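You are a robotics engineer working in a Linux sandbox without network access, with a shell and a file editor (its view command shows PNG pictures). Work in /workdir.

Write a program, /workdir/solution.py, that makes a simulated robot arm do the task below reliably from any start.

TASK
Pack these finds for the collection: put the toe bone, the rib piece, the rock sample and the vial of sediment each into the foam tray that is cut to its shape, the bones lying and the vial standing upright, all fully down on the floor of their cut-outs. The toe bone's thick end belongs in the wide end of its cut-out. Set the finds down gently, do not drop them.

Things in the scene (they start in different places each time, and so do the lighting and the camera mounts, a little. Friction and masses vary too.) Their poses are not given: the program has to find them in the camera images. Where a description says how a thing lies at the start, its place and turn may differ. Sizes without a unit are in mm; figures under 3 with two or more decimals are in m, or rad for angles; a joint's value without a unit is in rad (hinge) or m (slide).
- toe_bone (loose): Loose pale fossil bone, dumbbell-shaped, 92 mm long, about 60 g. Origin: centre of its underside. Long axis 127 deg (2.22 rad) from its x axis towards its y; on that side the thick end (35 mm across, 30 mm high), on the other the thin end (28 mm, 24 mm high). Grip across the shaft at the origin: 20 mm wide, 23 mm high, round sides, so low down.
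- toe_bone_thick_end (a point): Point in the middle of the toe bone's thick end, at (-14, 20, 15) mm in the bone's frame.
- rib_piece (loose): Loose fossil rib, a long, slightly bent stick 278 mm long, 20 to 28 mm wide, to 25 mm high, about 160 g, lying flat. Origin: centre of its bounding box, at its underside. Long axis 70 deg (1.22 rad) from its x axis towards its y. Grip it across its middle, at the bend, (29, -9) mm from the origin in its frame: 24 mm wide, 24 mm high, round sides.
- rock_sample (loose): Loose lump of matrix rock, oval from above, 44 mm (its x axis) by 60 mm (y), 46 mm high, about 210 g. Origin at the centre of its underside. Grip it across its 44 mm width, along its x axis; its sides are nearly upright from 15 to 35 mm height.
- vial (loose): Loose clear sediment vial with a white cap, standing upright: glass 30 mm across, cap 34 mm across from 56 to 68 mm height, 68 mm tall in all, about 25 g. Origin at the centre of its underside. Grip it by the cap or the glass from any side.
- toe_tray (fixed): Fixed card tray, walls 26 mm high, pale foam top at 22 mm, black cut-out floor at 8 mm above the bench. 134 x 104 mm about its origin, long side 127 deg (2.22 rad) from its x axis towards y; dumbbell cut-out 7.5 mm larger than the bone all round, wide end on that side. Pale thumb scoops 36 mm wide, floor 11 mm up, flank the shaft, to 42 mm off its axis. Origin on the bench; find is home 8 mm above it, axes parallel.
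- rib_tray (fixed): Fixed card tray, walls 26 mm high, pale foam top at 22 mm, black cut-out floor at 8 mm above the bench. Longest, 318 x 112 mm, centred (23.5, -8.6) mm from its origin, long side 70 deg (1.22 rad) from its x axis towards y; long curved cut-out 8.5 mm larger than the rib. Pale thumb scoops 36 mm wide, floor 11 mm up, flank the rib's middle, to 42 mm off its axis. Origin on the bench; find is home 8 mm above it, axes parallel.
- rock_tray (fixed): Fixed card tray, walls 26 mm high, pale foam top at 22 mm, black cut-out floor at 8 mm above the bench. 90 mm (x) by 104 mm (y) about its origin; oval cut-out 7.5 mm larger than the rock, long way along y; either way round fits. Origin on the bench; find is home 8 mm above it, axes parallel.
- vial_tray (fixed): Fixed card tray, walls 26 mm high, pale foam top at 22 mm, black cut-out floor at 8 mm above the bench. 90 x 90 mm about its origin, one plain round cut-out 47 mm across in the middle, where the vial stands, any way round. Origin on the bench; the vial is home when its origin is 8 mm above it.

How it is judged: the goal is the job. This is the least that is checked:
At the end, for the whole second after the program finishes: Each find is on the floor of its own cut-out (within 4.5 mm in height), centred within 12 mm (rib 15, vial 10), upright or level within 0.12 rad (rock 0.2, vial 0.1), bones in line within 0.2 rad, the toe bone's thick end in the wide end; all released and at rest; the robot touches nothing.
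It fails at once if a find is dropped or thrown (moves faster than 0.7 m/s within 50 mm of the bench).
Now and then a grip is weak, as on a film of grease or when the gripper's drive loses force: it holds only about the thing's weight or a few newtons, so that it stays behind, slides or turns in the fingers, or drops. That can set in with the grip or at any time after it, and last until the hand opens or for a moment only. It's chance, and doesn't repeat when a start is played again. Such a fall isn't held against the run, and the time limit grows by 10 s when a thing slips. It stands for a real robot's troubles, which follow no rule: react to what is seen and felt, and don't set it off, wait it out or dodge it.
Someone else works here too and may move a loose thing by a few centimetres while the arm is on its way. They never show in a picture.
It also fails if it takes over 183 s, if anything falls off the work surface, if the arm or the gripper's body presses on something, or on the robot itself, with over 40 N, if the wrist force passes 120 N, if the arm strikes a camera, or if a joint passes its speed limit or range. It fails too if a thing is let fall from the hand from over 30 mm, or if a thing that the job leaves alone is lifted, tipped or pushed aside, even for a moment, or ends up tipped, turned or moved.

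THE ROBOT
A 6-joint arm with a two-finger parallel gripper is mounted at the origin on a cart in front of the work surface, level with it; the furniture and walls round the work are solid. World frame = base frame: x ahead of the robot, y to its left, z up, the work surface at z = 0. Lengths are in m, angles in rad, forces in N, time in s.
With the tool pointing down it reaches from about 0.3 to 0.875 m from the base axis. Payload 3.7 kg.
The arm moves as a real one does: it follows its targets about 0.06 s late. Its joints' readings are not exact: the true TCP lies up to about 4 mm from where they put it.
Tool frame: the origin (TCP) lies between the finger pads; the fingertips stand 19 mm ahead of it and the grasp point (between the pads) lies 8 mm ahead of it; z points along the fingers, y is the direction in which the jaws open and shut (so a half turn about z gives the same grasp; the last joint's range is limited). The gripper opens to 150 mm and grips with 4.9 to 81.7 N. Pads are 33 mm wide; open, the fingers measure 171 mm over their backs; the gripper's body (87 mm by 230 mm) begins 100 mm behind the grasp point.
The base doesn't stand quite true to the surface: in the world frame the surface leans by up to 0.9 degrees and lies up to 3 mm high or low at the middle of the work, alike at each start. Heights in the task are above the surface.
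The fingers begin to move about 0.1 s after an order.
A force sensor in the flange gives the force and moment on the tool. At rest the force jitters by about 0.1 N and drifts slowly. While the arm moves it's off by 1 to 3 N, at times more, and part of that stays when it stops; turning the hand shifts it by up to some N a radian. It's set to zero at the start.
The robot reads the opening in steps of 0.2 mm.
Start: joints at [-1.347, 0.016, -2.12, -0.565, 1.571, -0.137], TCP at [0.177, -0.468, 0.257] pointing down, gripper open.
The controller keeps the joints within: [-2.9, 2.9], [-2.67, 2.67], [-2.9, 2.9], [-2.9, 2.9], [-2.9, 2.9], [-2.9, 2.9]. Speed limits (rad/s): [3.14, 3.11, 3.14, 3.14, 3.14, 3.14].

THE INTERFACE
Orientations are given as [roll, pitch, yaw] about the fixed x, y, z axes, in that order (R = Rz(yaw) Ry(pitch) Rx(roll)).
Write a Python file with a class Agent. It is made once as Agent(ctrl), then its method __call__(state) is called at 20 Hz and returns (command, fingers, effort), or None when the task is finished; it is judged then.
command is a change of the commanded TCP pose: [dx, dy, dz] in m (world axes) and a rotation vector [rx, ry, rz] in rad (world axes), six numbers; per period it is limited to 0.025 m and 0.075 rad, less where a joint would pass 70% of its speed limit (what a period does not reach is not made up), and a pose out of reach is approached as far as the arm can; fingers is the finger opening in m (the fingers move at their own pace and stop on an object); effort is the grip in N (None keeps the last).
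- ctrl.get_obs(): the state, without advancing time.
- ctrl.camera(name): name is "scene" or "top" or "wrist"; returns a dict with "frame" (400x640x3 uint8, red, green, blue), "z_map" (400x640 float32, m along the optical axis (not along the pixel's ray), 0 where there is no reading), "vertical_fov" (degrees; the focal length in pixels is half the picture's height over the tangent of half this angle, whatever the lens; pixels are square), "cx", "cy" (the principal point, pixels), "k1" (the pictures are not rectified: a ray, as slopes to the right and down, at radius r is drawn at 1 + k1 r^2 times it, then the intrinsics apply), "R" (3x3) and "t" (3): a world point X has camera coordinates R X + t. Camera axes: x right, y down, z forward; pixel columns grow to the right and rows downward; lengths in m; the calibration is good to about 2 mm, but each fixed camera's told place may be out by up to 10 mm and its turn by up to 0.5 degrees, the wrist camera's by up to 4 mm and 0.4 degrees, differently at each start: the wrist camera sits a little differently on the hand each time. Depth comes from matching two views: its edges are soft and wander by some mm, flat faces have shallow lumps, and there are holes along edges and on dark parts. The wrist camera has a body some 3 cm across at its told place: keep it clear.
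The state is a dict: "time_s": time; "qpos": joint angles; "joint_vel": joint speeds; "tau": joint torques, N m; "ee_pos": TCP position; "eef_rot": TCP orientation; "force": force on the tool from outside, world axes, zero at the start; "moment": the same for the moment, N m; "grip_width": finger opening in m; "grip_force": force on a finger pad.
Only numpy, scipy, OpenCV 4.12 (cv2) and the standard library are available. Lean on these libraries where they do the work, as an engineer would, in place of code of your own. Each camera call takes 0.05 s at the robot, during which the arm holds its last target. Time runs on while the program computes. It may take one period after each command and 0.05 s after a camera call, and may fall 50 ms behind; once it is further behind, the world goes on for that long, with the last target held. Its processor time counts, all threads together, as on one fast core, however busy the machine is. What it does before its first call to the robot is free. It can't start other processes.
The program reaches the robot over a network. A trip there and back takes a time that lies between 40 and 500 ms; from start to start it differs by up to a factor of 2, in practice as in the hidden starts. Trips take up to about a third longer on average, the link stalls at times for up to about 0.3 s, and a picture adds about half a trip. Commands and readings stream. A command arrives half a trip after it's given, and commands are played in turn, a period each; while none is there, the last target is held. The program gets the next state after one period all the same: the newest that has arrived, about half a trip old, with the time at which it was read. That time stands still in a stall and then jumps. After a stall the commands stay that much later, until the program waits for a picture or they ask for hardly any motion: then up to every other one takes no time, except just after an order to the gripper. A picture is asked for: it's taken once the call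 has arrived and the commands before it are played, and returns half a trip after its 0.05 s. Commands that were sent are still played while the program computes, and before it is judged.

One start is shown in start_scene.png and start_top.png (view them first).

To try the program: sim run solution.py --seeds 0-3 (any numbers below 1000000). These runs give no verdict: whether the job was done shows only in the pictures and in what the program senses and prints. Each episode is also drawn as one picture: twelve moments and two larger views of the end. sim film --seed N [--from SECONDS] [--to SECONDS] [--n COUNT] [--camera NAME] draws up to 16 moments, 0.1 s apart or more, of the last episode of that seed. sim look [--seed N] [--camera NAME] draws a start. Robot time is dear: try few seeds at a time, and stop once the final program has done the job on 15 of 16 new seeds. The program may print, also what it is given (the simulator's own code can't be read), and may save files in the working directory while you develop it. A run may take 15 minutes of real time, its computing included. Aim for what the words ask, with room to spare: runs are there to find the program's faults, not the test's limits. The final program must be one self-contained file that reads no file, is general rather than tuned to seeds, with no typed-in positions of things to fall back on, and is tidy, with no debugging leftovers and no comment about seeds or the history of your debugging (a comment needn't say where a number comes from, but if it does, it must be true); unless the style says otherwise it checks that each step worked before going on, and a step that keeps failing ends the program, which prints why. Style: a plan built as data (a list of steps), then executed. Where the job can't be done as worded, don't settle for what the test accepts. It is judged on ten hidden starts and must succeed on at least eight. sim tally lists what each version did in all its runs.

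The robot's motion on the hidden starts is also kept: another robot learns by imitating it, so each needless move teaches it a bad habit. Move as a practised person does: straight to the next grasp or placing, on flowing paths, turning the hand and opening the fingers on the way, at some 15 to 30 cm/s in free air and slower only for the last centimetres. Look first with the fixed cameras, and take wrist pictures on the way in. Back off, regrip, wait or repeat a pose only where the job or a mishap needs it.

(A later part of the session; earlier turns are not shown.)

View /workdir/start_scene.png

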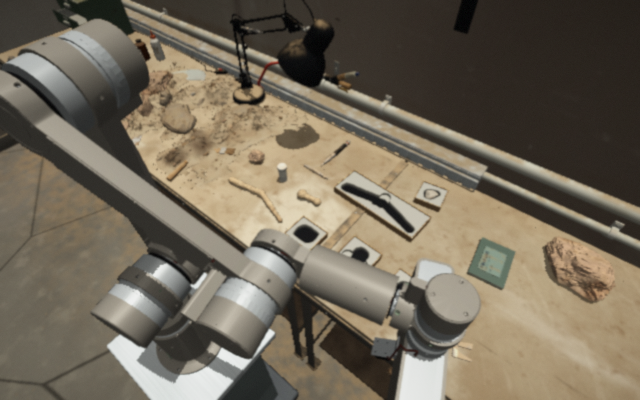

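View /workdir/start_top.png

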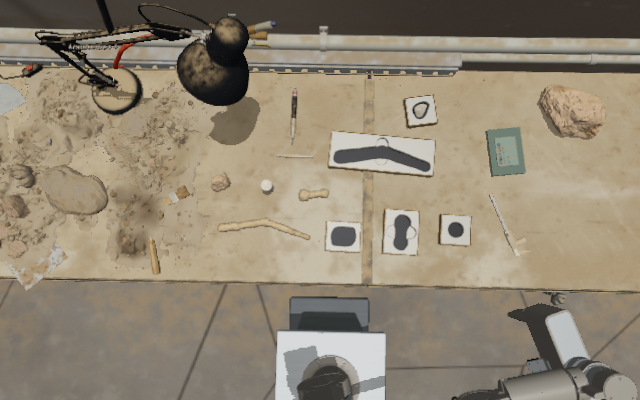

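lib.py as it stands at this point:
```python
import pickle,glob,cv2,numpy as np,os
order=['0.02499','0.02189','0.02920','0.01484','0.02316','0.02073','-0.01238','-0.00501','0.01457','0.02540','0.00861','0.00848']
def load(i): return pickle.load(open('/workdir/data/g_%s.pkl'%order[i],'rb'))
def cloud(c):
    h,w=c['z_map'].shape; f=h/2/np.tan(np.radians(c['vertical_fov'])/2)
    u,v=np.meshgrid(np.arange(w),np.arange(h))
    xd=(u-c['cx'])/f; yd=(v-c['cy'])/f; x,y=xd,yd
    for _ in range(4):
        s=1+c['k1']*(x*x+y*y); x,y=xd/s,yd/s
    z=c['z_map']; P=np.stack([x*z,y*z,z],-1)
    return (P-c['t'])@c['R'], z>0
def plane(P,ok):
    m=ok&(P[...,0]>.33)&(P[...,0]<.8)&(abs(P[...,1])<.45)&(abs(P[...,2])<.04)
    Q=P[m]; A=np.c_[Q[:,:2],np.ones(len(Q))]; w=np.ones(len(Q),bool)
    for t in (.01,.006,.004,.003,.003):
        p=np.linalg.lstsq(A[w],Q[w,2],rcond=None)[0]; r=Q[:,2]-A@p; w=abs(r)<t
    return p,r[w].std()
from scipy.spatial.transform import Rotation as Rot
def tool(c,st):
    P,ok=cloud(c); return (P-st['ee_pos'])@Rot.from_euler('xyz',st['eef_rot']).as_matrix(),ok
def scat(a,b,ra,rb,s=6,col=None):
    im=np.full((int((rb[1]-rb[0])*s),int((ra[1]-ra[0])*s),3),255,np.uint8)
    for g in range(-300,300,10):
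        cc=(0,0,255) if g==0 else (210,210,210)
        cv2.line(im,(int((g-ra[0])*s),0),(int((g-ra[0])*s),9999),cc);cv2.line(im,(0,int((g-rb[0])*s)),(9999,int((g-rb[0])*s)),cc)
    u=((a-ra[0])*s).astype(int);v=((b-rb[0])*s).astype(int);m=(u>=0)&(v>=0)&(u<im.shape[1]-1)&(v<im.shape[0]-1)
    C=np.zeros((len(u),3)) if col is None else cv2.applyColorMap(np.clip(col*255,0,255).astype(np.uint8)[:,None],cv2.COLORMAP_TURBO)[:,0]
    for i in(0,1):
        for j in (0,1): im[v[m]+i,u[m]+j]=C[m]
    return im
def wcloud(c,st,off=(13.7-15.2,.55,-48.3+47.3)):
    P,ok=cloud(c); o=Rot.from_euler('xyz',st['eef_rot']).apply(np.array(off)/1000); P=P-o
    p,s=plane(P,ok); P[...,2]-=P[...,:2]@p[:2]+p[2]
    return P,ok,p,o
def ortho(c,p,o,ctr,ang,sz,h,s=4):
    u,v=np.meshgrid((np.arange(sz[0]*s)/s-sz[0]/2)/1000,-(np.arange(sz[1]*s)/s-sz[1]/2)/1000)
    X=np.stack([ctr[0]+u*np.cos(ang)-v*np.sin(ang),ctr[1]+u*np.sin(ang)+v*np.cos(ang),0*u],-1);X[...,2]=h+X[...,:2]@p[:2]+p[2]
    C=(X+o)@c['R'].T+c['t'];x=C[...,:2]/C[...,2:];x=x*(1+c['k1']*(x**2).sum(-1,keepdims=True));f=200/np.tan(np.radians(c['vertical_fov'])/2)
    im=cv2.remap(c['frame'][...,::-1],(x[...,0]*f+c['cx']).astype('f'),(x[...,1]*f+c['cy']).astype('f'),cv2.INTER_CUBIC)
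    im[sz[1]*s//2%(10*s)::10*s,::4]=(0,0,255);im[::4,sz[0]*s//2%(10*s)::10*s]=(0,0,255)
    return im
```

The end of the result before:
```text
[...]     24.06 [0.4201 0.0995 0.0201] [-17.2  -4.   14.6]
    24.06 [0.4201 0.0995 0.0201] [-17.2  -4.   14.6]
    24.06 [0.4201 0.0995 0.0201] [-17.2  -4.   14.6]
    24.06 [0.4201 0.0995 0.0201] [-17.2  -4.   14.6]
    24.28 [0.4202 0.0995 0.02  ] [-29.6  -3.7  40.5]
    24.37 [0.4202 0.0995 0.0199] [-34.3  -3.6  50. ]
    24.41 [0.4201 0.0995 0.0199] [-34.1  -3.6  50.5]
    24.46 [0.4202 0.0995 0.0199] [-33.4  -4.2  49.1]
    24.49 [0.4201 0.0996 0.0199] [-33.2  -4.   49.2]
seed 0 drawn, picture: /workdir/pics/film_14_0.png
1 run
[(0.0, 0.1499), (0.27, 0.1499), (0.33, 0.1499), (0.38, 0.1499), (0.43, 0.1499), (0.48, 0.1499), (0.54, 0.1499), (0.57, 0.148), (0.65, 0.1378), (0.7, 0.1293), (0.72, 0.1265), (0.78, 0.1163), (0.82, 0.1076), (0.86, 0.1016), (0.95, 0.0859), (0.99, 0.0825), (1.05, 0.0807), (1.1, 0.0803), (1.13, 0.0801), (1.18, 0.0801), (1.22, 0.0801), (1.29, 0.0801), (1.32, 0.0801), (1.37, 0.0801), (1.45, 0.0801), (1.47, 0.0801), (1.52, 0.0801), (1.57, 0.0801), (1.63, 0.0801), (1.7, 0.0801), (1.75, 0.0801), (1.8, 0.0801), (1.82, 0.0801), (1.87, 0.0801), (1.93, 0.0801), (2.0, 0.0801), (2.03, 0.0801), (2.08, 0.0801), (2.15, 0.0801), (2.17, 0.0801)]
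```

```bash
cd /workdir; cat > fuse.py <<'E'
from lib import *
from scipy.spatial import cKDTree
from scipy import ndimage as ndi
np.set_printoptions(suppress=True,linewidth=200,precision=2)
out=pickle.load(open('data/ex0.pkl','rb'))[1]+pickle.load(open('data/ex1.pkl','rb'))[1]
C=dict(vial=(.671,.243),toe=(.605,.18),rock=(.59,.1),rib=(.495,.215))
V={k:[] for k in C}
for c,st in out:
    c=dict(c); z=c['z_map']; zm=cv2.medianBlur(z,3); c['z_map']=zm
    P,ok,p,o=wcloud(c,st); print(st['ee_pos'],p*1000,p@np.r_[st['ee_pos'][:2],1]*1000)
    g=np.hypot(cv2.Sobel(zm,-1,1,0,ksize=5),cv2.Sobel(zm,-1,0,1,ksize=5))/128/(np.maximum(zm,.01)/309)
    lab,n=ndi.label(ndi.binary_opening(ok&(P[...,2]>.006)&(P[...,2]<.072)&(zm>.215),iterations=2))
    good=cv2.dilate(g,np.ones((3,3)))<1.7
    for k,xy in C.items():
        m=(lab>0)&(np.linalg.norm(P[...,:2]-xy,axis=-1)<.012)
        if m.sum()<100: continue
        l=np.bincount(lab[m]).argmax(); V[k].append(P[(lab==l)&good]*1000)
pickle.dump(V,open('data/V.pkl','wb'))
ims=[]
for k in('rock','toe','vial'):
    Q=np.vstack(V[k]);Q[:,:2]-=np.array(C[k])*1000;print(k,[len(v) for v in V[k]])
    Q=Q[np.argsort(Q[:,2])];ims.append(scat(Q[:,0],-Q[:,1],(-55,55),(-55,55),5,Q[:,2]/70))
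cv2.imwrite('pics/a.png',np.hstack(ims))
E
python3 fuse.py
```

View /workdir/pics/a.png

```text
[ 0.41 -0.21  0.14] [ 5.55 -2.53  1.16] 3.9636863659408705
[ 0.51 -0.13  0.14] [ 5.46 -1.62  0.87] 3.8701529195361952
[ 0.46 -0.    0.12] [ 5.54 -0.94 -0.26] 2.2888154487800216
[ 0.62 -0.09  0.14] [-0.01 -9.74  3.43] 4.252558557981649
[0.56 0.11 0.14] [ 0.61 -3.07  2.09] 2.1018069273995605
[0.57 0.16 0.12] [ 6.9   0.27 -2.22] 1.756709871504376
[0.57 0.16 0.07] [ 6.84  0.11 -2.19] 1.7287167102183967
[0.49 0.2  0.14] [13.09 -4.92 -4.54] 0.9003550438346584
[0.61 0.21 0.14] [13.05 -5.04 -5.22] 1.6737809538839135
[ 0.44 -0.05  0.09] [ 5.6  -1.33  0.05] 2.580356886191247
[ 0.46 -0.07  0.09] [  0.28 -10.29   2.13] 2.988356107909117
[ 0.49 -0.06  0.09] [  4.86 -14.88  -0.26] 2.9967329410253494
[0.56 0.17 0.1 ] [-0.63 -8.17  3.34] 1.5966751007958684
[0.47 0.27 0.09] [-0.31 -1.17  0.85] 0.3858118343463879
[0.37 0.2  0.08] [ 5.01  1.57 -2.06] 0.10599390161522906
[0.65 0.09 0.08] [ 6.86 -0.31 -1.51] 2.9190083943394485
[ 0.69 -0.13  0.13] [ 39.48   8.43 -12.62] 13.356650355419442
[ 0.46 -0.03  0.09] [14.73 -7.44 -4.47] 2.59599735045918
[0.42 0.1  0.08] [ 5.19 -0.14 -1.01] 1.1531444230024395
rock [1632, 1444, 1322, 1574, 1810, 1151, 1376, 1815, 1443, 2289, 1847]
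toe [2730, 1577, 1574, 2470, 1416, 1366, 2689, 1642, 2177, 283]
vial [819, 1156, 1155, 1513]
```

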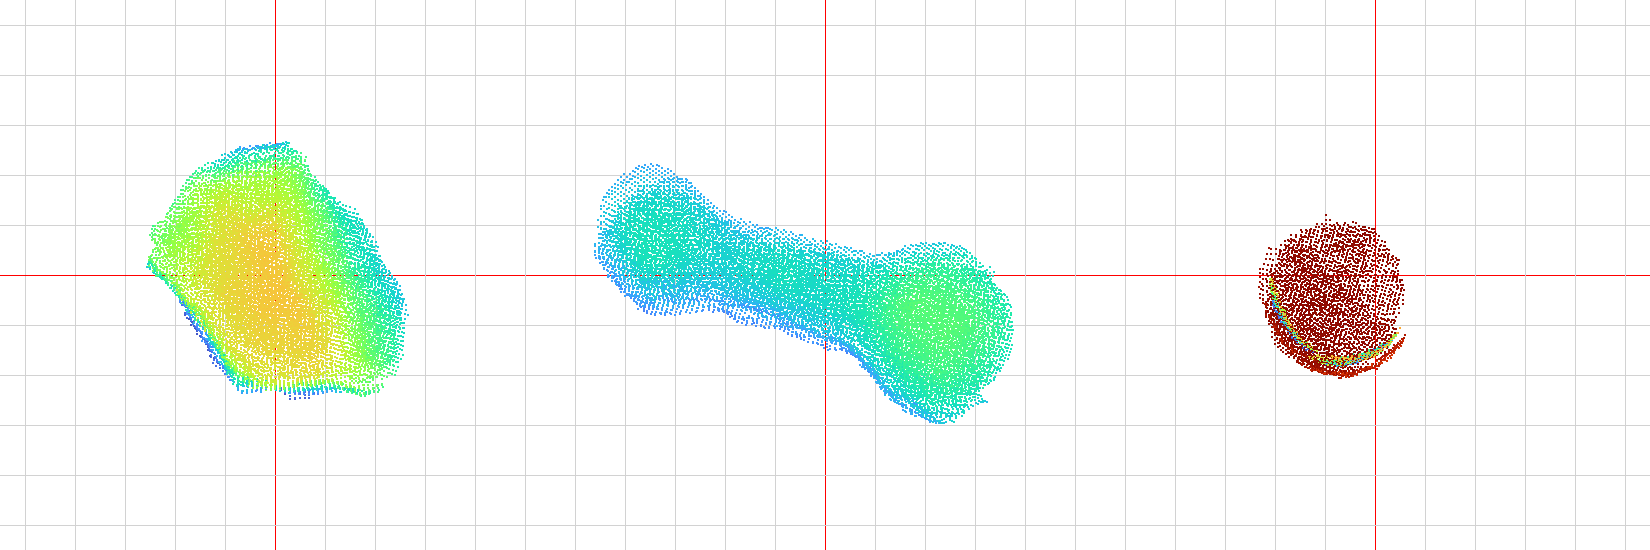

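```bash
cd /workdir; python3 - <<'E'
s=open('lib.py').read()
s=s.replace("w=np.ones(len(Q),bool)\n    for t in (.01,","w=abs(Q[:,2]-np.percentile(Q[:,2],30))<.006\n    for t in (.005,")
open('lib.py','w').write(s)
E
cat > trays.py <<'E'
from lib import *
from scipy.optimize import least_squares
np.set_printoptions(suppress=True,linewidth=200,precision=2)
out=pickle.load(open('data/ex0.pkl','rb'))[1]+pickle.load(open('data/ex1.pkl','rb'))[1]
T=dict(toe=((458,-47,-.05),(134,104)),rib=((680,-162,1.55),(318,112)),rock=((532,-215,1.40),(104,90)),vial=((386,-324,.2),(90,90)))
def loc(Q,p):
    c,s=np.cos(p[2]),np.sin(p[2]);return (Q-p[:2])@np.array([[c,-s],[s,c]])
def box(q,sz): return (abs(q)-np.array(sz)/2).max(1)
E={k:[] for k in T}
for c,st in out:
    c=dict(c);zm=cv2.medianBlur(c['z_map'],3);c['z_map']=zm
    P,ok,p,o=wcloud(c,st);P=P*1000;eye=(-c['R'].T@c['t']-o)*1000
    g=cv2.erode((ok&(P[...,2]<32)&(P[...,2]>-6)).astype('u1'),np.ones((3,3)))>0;X=[]
    for a,b,m in((P[1:],P[:-1],g[1:]&g[:-1]),(P[:,1:],P[:,:-1],g[:,1:]&g[:,:-1])):
        m=m&((a[...,2]-15)*(b[...,2]-15)<0);a,b=a[m],b[m];X.append(a+(b-a)*((15-a[:,2])/(b[:,2]-a[:,2]))[:,None])
    X=np.vstack(X);up=lambda X,h:(X+(eye-X)*(h-15)/(eye[2]-15))[:,:2]
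    for k,(p0,sz) in T.items():
        p0=np.array(p0);x=np.r_[p0,0]
        for gate in(9,4):
            Q=X[abs(box(loc(X[:,:2],x),sz))<gate]
            if len(Q)<300: break
            r=least_squares(lambda x:np.minimum(box(loc(Q[:,:2],x),sz),box(loc(up(Q,25),x),sz))-x[3],x,loss='soft_l1');x=r.x
        else:
            print(k,round(st['eef_rot'][2],2),x*[1,1,1000,1],len(Q),r.fun.std().round(2))
            Q=X[box(loc(X[:,:2],x),sz)<-6];E[k].append(loc(up(Q,18.5),x))
pickle.dump(E,open('data/E.pkl','wb'))
E
python3 trays.py|sort -s -k1,1; python3 fuse.py >/dev/null
cat > model.py <<'E'
from lib import *
from scipy.optimize import least_squares
from scipy.spatial import ConvexHull,cKDTree
from scipy.cluster.vq import kmeans2
np.set_printoptions(suppress=True,linewidth=200,precision=2)
V=pickle.load(open('data/V.pkl','rb'));E=pickle.load(open('data/E.pkl','rb'))
def loc(Q,p):
    c,s=np.cos(p[2]),np.sin(p[2]);Q=Q.copy();Q[:,:2]=(Q[:,:2]-p[:2])@np.array([[c,-s],[s,c]]);return Q
def chain(Q,N):
    d=[];n=Q.shape[1]
    for a,b in zip(N[:-1],N[1:]):
        e=(b-a)[:n];t=np.clip((Q-a[:n])@e/(e@e),0,1);d.append(np.linalg.norm(Q-a[:n]-t[:,None]*e,axis=1)-a[3]-t*(b-a)[3])
    return np.min(d,0)
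ims=[]
for k,p,N,mg,sy in(('toe',(601,182,-.33),[[-33,2,12,12],[-30,-2,12,12],[-15,0,11,10],[12,0,13,11],[27,3,15,15],[29,-3,15,15]],7.5,0),
             ('rib',(497,225,-1.62),[[-130,-32,8,8],[-65,-10,10,10],[-12,5,12,11],[0,7,12,13],[20,2,12,11],[75,-10,12,13],[126,-22,12,13]],8.5,0)):
    N=np.array(N,float);Vs=[loc(v[::6],np.array(p)) for v in V[k] if len(v)>900];ix=np.concatenate([[i]*len(v) for i,v in enumerate(Vs)]);Q=np.vstack(Vs)
    x=least_squares(lambda x:chain(loc(Q,x),N),[0,0,0],loss='soft_l1').x;Q=loc(Q,x)
    def f(x):
        M=x[:N.size].reshape(-1,4);o=x[N.size:].reshape(-1,2);return np.r_[chain(Q+np.c_[o[ix],0*ix],M),o.ravel()*.5,(M-N).ravel()*.15,np.minimum(M[:,2]-M[:,3],0)*8]
    r=least_squares(f,np.r_[N.ravel(),np.zeros(len(Vs)*2)],loss='soft_l1');M=r.x[:N.size].reshape(-1,4);print(k,r.fun.std())
    e=np.vstack(E[k]);e2=e[abs(e[:,0])>24]
    r=least_squares(lambda x:chain(e2,loc(M,x))-mg-x[3],[0,0,0,0],loss='soft_l1');print(r.x,r.fun.std());M=loc(M,r.x);Q=loc(Q,r.x);print(M.round(1).tolist())
    G=np.mgrid[-160:160:.3,-60:60:.3].reshape(2,-1).T;d=chain(G,M);G=G[(abs(d)<.1)|(abs(d-mg)<.1)]
    A=np.vstack([Q[:,:2],e,G]);ims.append(scat(A[:,0],-A[:,1],(-160,160),(-55,55),5,np.r_[Q[:,2]/40,np.ones(len(e))*.85,np.zeros(len(G))]))
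Q=np.vstack(V['rock']);Q[:,:2]-=Q[:,:2].mean(0)
for a in range(110,160,5):
    q=loc(Q,np.array([0,0,np.radians(a)]));print(a,np.diff(np.percentile(q,[.1,99.9],axis=0),axis=0))
e=np.vstack(E['rock'])
def outl(q):
    q=q[:,:2];H=ConvexHull(np.vstack([q,-q])).equations;return (e@H[:,:2].T+H[:,2]).max(1)
best=[]
for a in np.arange(90,180,1):
    q=loc(Q,np.array([0,0,np.radians(a)]));q[:,:2]-=np.percentile(q[:,:2],[.1,99.9],axis=0).mean(0);d=outl(q);best.append((d.std(),d.mean(),a,q))
b=min(best,key=lambda t:t[0]);print(b[:3]);Q=b[3]
q=Q[::4];nb=Q[cKDTree(Q).query(q,60)[1]];nb=nb-nb.mean(1,keepdims=True);n=np.linalg.eigh(np.einsum('nki,nkj->nij',nb,nb))[1][:,:,0];n*=np.sign((n*(q-[0,0,22])).sum(1))[:,None]
res=[]
for sd in range(6):
    cn,_=kmeans2(n,14,minit='++',seed=sd);cn/=np.linalg.norm(cn,axis=1)[:,None];q0=q-[0,0,23];F=cn*np.percentile(q0@cn.T,99,axis=0)[:,None]
    def f(x):
        F_=x.reshape(-1,3);d=np.linalg.norm(F_,axis=1);return np.r_[(q0@F_.T/d-d).max(1),(x-F.ravel())*.1]
    r=least_squares(f,F.ravel(),loss='soft_l1');res.append((r.fun.std(),r.x.reshape(-1,3)))
s,F=min(res,key=lambda t:t[0]);print(s,F.round(1).tolist())
d=np.linalg.norm(F,axis=1);G=np.mgrid[-50:50:.7,-50:50:.7,0:50:5].reshape(3,-1).T;G=G[abs(((G-[0,0,23])@F.T/d-d).max(1))<.2]
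A=np.vstack([Q[:,:2]-[110,0],e-[110,0],G[:,:2]-[30,0],Q[:,[0,2]]+[45,-20],Q[:,[1,2]]+[120,-20]]);ims.append(scat(A[:,0],-A[:,1],(-160,160),(-55,55),5,np.r_[Q[:,2]/50,np.ones(len(e))*.85,G[:,2]/50,Q[:,1]/50+.5,Q[:,0]/60+.5]))
cv2.imwrite('pics/a.png',np.vstack(ims))
E
python3 model.py
```

View /workdir/pics/a.png

```text
rib -0.0 [ 673.06 -166.18 1544.14   -0.  ] 401 0.57
rib 1.57 [ 673.37 -166.83 1541.78   -0.38] 463 0.44
rib 0.8 [ 672.25 -165.85 1543.68   -0.07] 501 0.46
rib 1.57 [ 673.89 -167.91 1542.75    0.2 ] 349 0.45
rib -1.57 [ 675.4  -144.83 1545.27   -0.59] 623 0.71
rock 0.0 [ 529.54 -217.01 1352.32   -0.29] 524 0.39
rock -0.0 [ 529.53 -216.5  1359.91   -0.27] 400 0.42
rock -0.0 [ 529.34 -216.71 1351.89   -0.24] 406 0.42
rock 0.0 [ 529.36 -216.86 1350.31   -0.2 ] 472 0.31
rock -1.57 [ 532.04 -216.   1352.64   -0.19] 388 0.34
toe 0.0 [456.47 -49.58 -37.76  -0.35] 396 0.48
toe -0.0 [456.8  -48.95 -37.46  -0.49] 411 0.31
toe 1.57 [457.8  -50.86 -34.15  -0.27] 407 0.47
toe 0.0 [456.9  -49.13 -35.71  -0.43] 370 0.3
toe 1.57 [457.29 -50.26 -40.79  -0.6 ] 390 0.31
toe 2.6 [458.65 -50.37 -39.59  -0.36] 634 0.33
toe -0.0 [455.85 -48.64 -40.12  -0.05] 449 0.44
toe -1.57 [458.27 -48.69 -41.86  -0.46] 400 0.31
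toe -0.0 [456.29 -48.4  -39.08  -0.34] 390 0.35
toe 0.7669525257570053
[ 1.69 -0.2   0.04 -0.57] 0.9775492850144312
[[-32.0, -0.7, 11.6, 11.6], [-34.9, 1.9, 11.5, 11.6], [-19.4, 0.7, 11.6, 9.3], [7.3, 0.3, 13.1, 9.5], [24.1, 0.0, 13.6, 15.9], [28.2, -2.2, 13.1, 16.3]]
rib 0.6265833975360737
[ 17.93 -13.12  -0.17   0.09] 4.143874377742255
[[-142.6, -43.6, 9.4, 9.1], [-133.7, 29.4, 8.5, 6.0], [-49.8, 5.5, 10.2, 10.2], [-21.5, -2.5, 9.9, 9.9], [-4.1, -5.3, 12.1, 12.2], [12.9, -1.5, 12.3, 8.6], [125.3, 24.8, 11.8, 11.9]]
110 [[53.93 44.49 38.44]]
115 [[54.6  42.57 38.44]]
120 [[54.98 40.68 38.44]]
125 [[55.2  39.54 38.44]]
130 [[55.26 39.92 38.44]]
135 [[55.18 41.11 38.44]]
140 [[54.83 42.83 38.44]]
145 [[54.65 44.46 38.44]]
150 [[54.33 45.84 38.44]]
155 [[54.03 47.15 38.44]]
(np.float64(1.27837099541016), np.float64(7.924663353771687), np.int64(125))
0.6525166065942897 [[11.8, -8.8, 16.7], [-16.2, 12.5, 1.5], [14.0, 9.4, 16.6], [-3.6, 4.2, 21.8], [1.0, 6.9, 21.2], [-2.4, -11.1, 10.7], [0.1, 0.8, 22.2], [10.1, 10.8, 18.4], [-4.5, -11.7, 9.5], [21.6, -8.8, 8.2], [-0.5, 18.1, 1.7], [5.1, 5.5, 20.8], [-17.6, -5.4, 16.3], [-2.2, -11.3, 8.1]]
```

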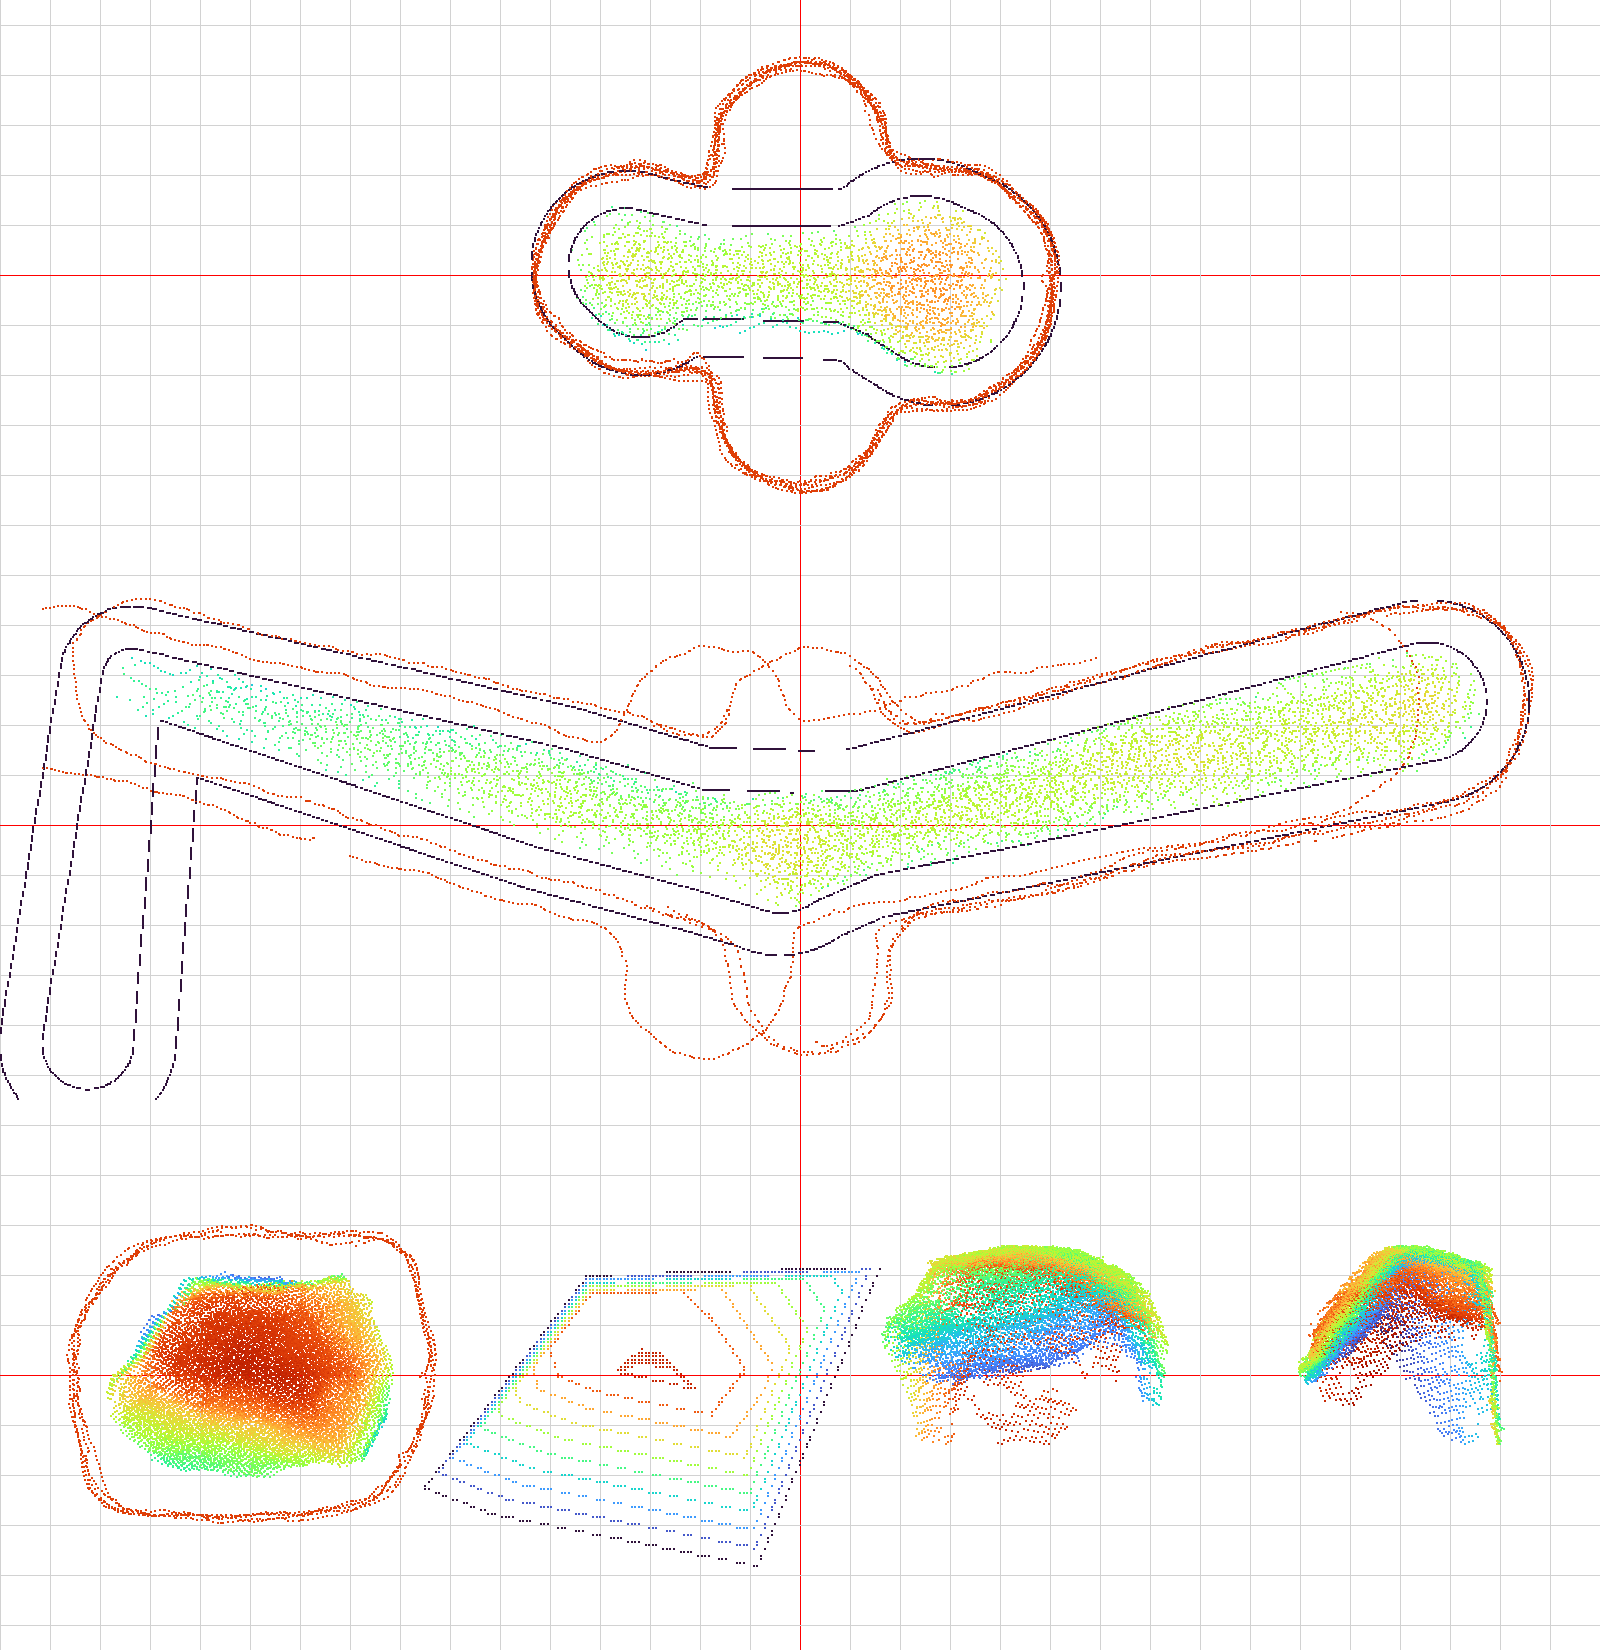

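```bash
cd /workdir; python3 - <<'E'
s=open('model.py').read()
s=s.replace("[[-130,-32,8,8],[-65,-10,10,10],[-12,5,12,11],[0,7,12,13],[20,2,12,11],[75,-10,12,13],[126,-22,12,13]]","[[-131,29,8,8],[-65,10,10,10],[-18,-3,11,10],[-3,-6,12,12],[15,-1,12,10],[75,11,12,12],[126,24,12,12]]").replace("(497,225,-1.62)","(499,226,-1.70)")
s=s.replace("e=np.vstack(E[k]);","e=np.vstack(E[k][:4]+[E[k][4]+[21.3,0]] if k=='rib' else E[k]);")
s=s[:s.index("q=Q[::4];nb")]+'''
Q=Q+[0,1.3,0]
rim=Q[ConvexHull(Q[:,:2]).vertices]
low=np.vstack([rim*[1.035,1.03,1]-[0,.4,4],rim*[.8,.8,0]+[0,2,0]]);low[:,2]=np.maximum(low[:,2],0)
A=np.vstack([Q,low]);A=A[ConvexHull(A).vertices];S=[A[i] for i in set(np.r_[A.argmax(0),A.argmin(0)])]
while len(S)<30:
    H=ConvexHull(S).equations;S.append(A[(A@H[:,:3].T+H[:,3]).max(1).argmax()])
S=np.array(S);q=Q[::6]
def f(x):
    H=ConvexHull(x.reshape(-1,3)).equations;return np.r_[(q@H[:,:3].T+H[:,3]).max(1),(x-S.ravel())*.5]
r=least_squares(f,S.ravel(),loss='soft_l1',max_nfev=30);S=r.x.reshape(-1,3).round();print(f(S.ravel()).std(),np.ptp(S,axis=0));print([tuple(v) for v in S[np.argsort(S[:,2])].astype(int).tolist()])
H=ConvexHull(S).equations;G=np.mgrid[-50:50:.5,-50:50:.5,2:50:5].reshape(3,-1).T;G=G[abs((G@H[:,:3].T+H[:,3]).max(1))<.2]
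A=np.vstack([Q[:,:2]-[90,0],e-[90,0],G[:,:2],e]);ims.append(scat(A[:,0],-A[:,1],(-160,160),(-55,55),5,np.r_[Q[:,2]/50,np.ones(len(e))*.85,G[:,2]/50,np.ones(len(e))*.85]))
cv2.imwrite('pics/a.png',np.vstack(ims[1:]))
'''
open('model.py','w').write(s)
E
python3 model.py | grep -v '^1[0-9][05] '
cat > kin.py <<'E'
from lib import *
from scipy.optimize import least_squares
L=pickle.load(open('data/ex0.pkl','rb'))[2]+pickle.load(open('data/ex1.pkl','rb'))[2]
q=np.array([s['qpos'] for s in L]);p=np.array([s['ee_pos'] for s in L])
r=p[:,0]*np.cos(q[:,0])+p[:,1]*np.sin(q[:,0]);print((-p[:,0]*np.sin(q[:,0])+p[:,1]*np.cos(q[:,0])).mean())
a=q[:,1];b=q[:,1]-q[:,2];print((b+q[:,3]).mean())
A=np.c_[np.sin(a),np.cos(a),np.sin(b),np.cos(b),a*0+1]
for y in(r,p[:,2]):print(np.linalg.lstsq(A,y,rcond=None)[0].round(3))
E
python3 kin.py
```

View /workdir/pics/a.png

```text
toe 0.7669525257570053
[ 1.69 -0.2   0.04 -0.57] 0.9775492850144312
[[-32.0, -0.7, 11.6, 11.6], [-34.9, 1.9, 11.5, 11.6], [-19.4, 0.7, 11.6, 9.3], [7.3, 0.3, 13.1, 9.5], [24.1, 0.0, 13.6, 15.9], [28.2, -2.2, 13.1, 16.3]]
rib 0.5704428460841091
[-0.42 -0.11 -0.01 -0.01] 1.16761321886485
[[-134.2, 30.9, 8.4, 6.1], [-49.5, 6.4, 10.2, 10.2], [-20.8, -1.9, 10.0, 9.7], [-3.8, -4.7, 12.1, 12.1], [14.1, -1.9, 12.0, 8.9], [65.4, 11.7, 12.2, 10.2], [126.4, 23.8, 11.8, 11.8]]
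(np.float64(1.27837099541016), np.float64(7.924663353771687), np.int64(125))
0.6796409073737819 [60. 41. 46.]
[(15, 20, 0), (18, -10, 0), (-20, -6, 0), (23, 4, 0), (-27, 2, 0), (-10, 18, 0), (-2, -13, 0), (-19, 11, 3), (-5, 21, 5), (26, -7, 11), (-12, 21, 12), (-21, -18, 16), (24, -17, 16), (19, 21, 17), (4, -20, 17), (30, 3, 23), (19, -18, 24), (-18, -11, 25), (-30, -4, 25), (27, 17, 25), (-27, -5, 29), (19, 19, 31), (18, -13, 33), (23, 3, 37), (6, 18, 41), (17, 3, 41), (-13, 17, 41), (-19, 3, 43), (9, -2, 45), (0, 4, 46)]
0.06820199267826417
1.5702880543377886
[ 0.414 -0.003  0.327 -0.003  0.213]
[-0.001  0.413  0.     0.325  0.017]
```

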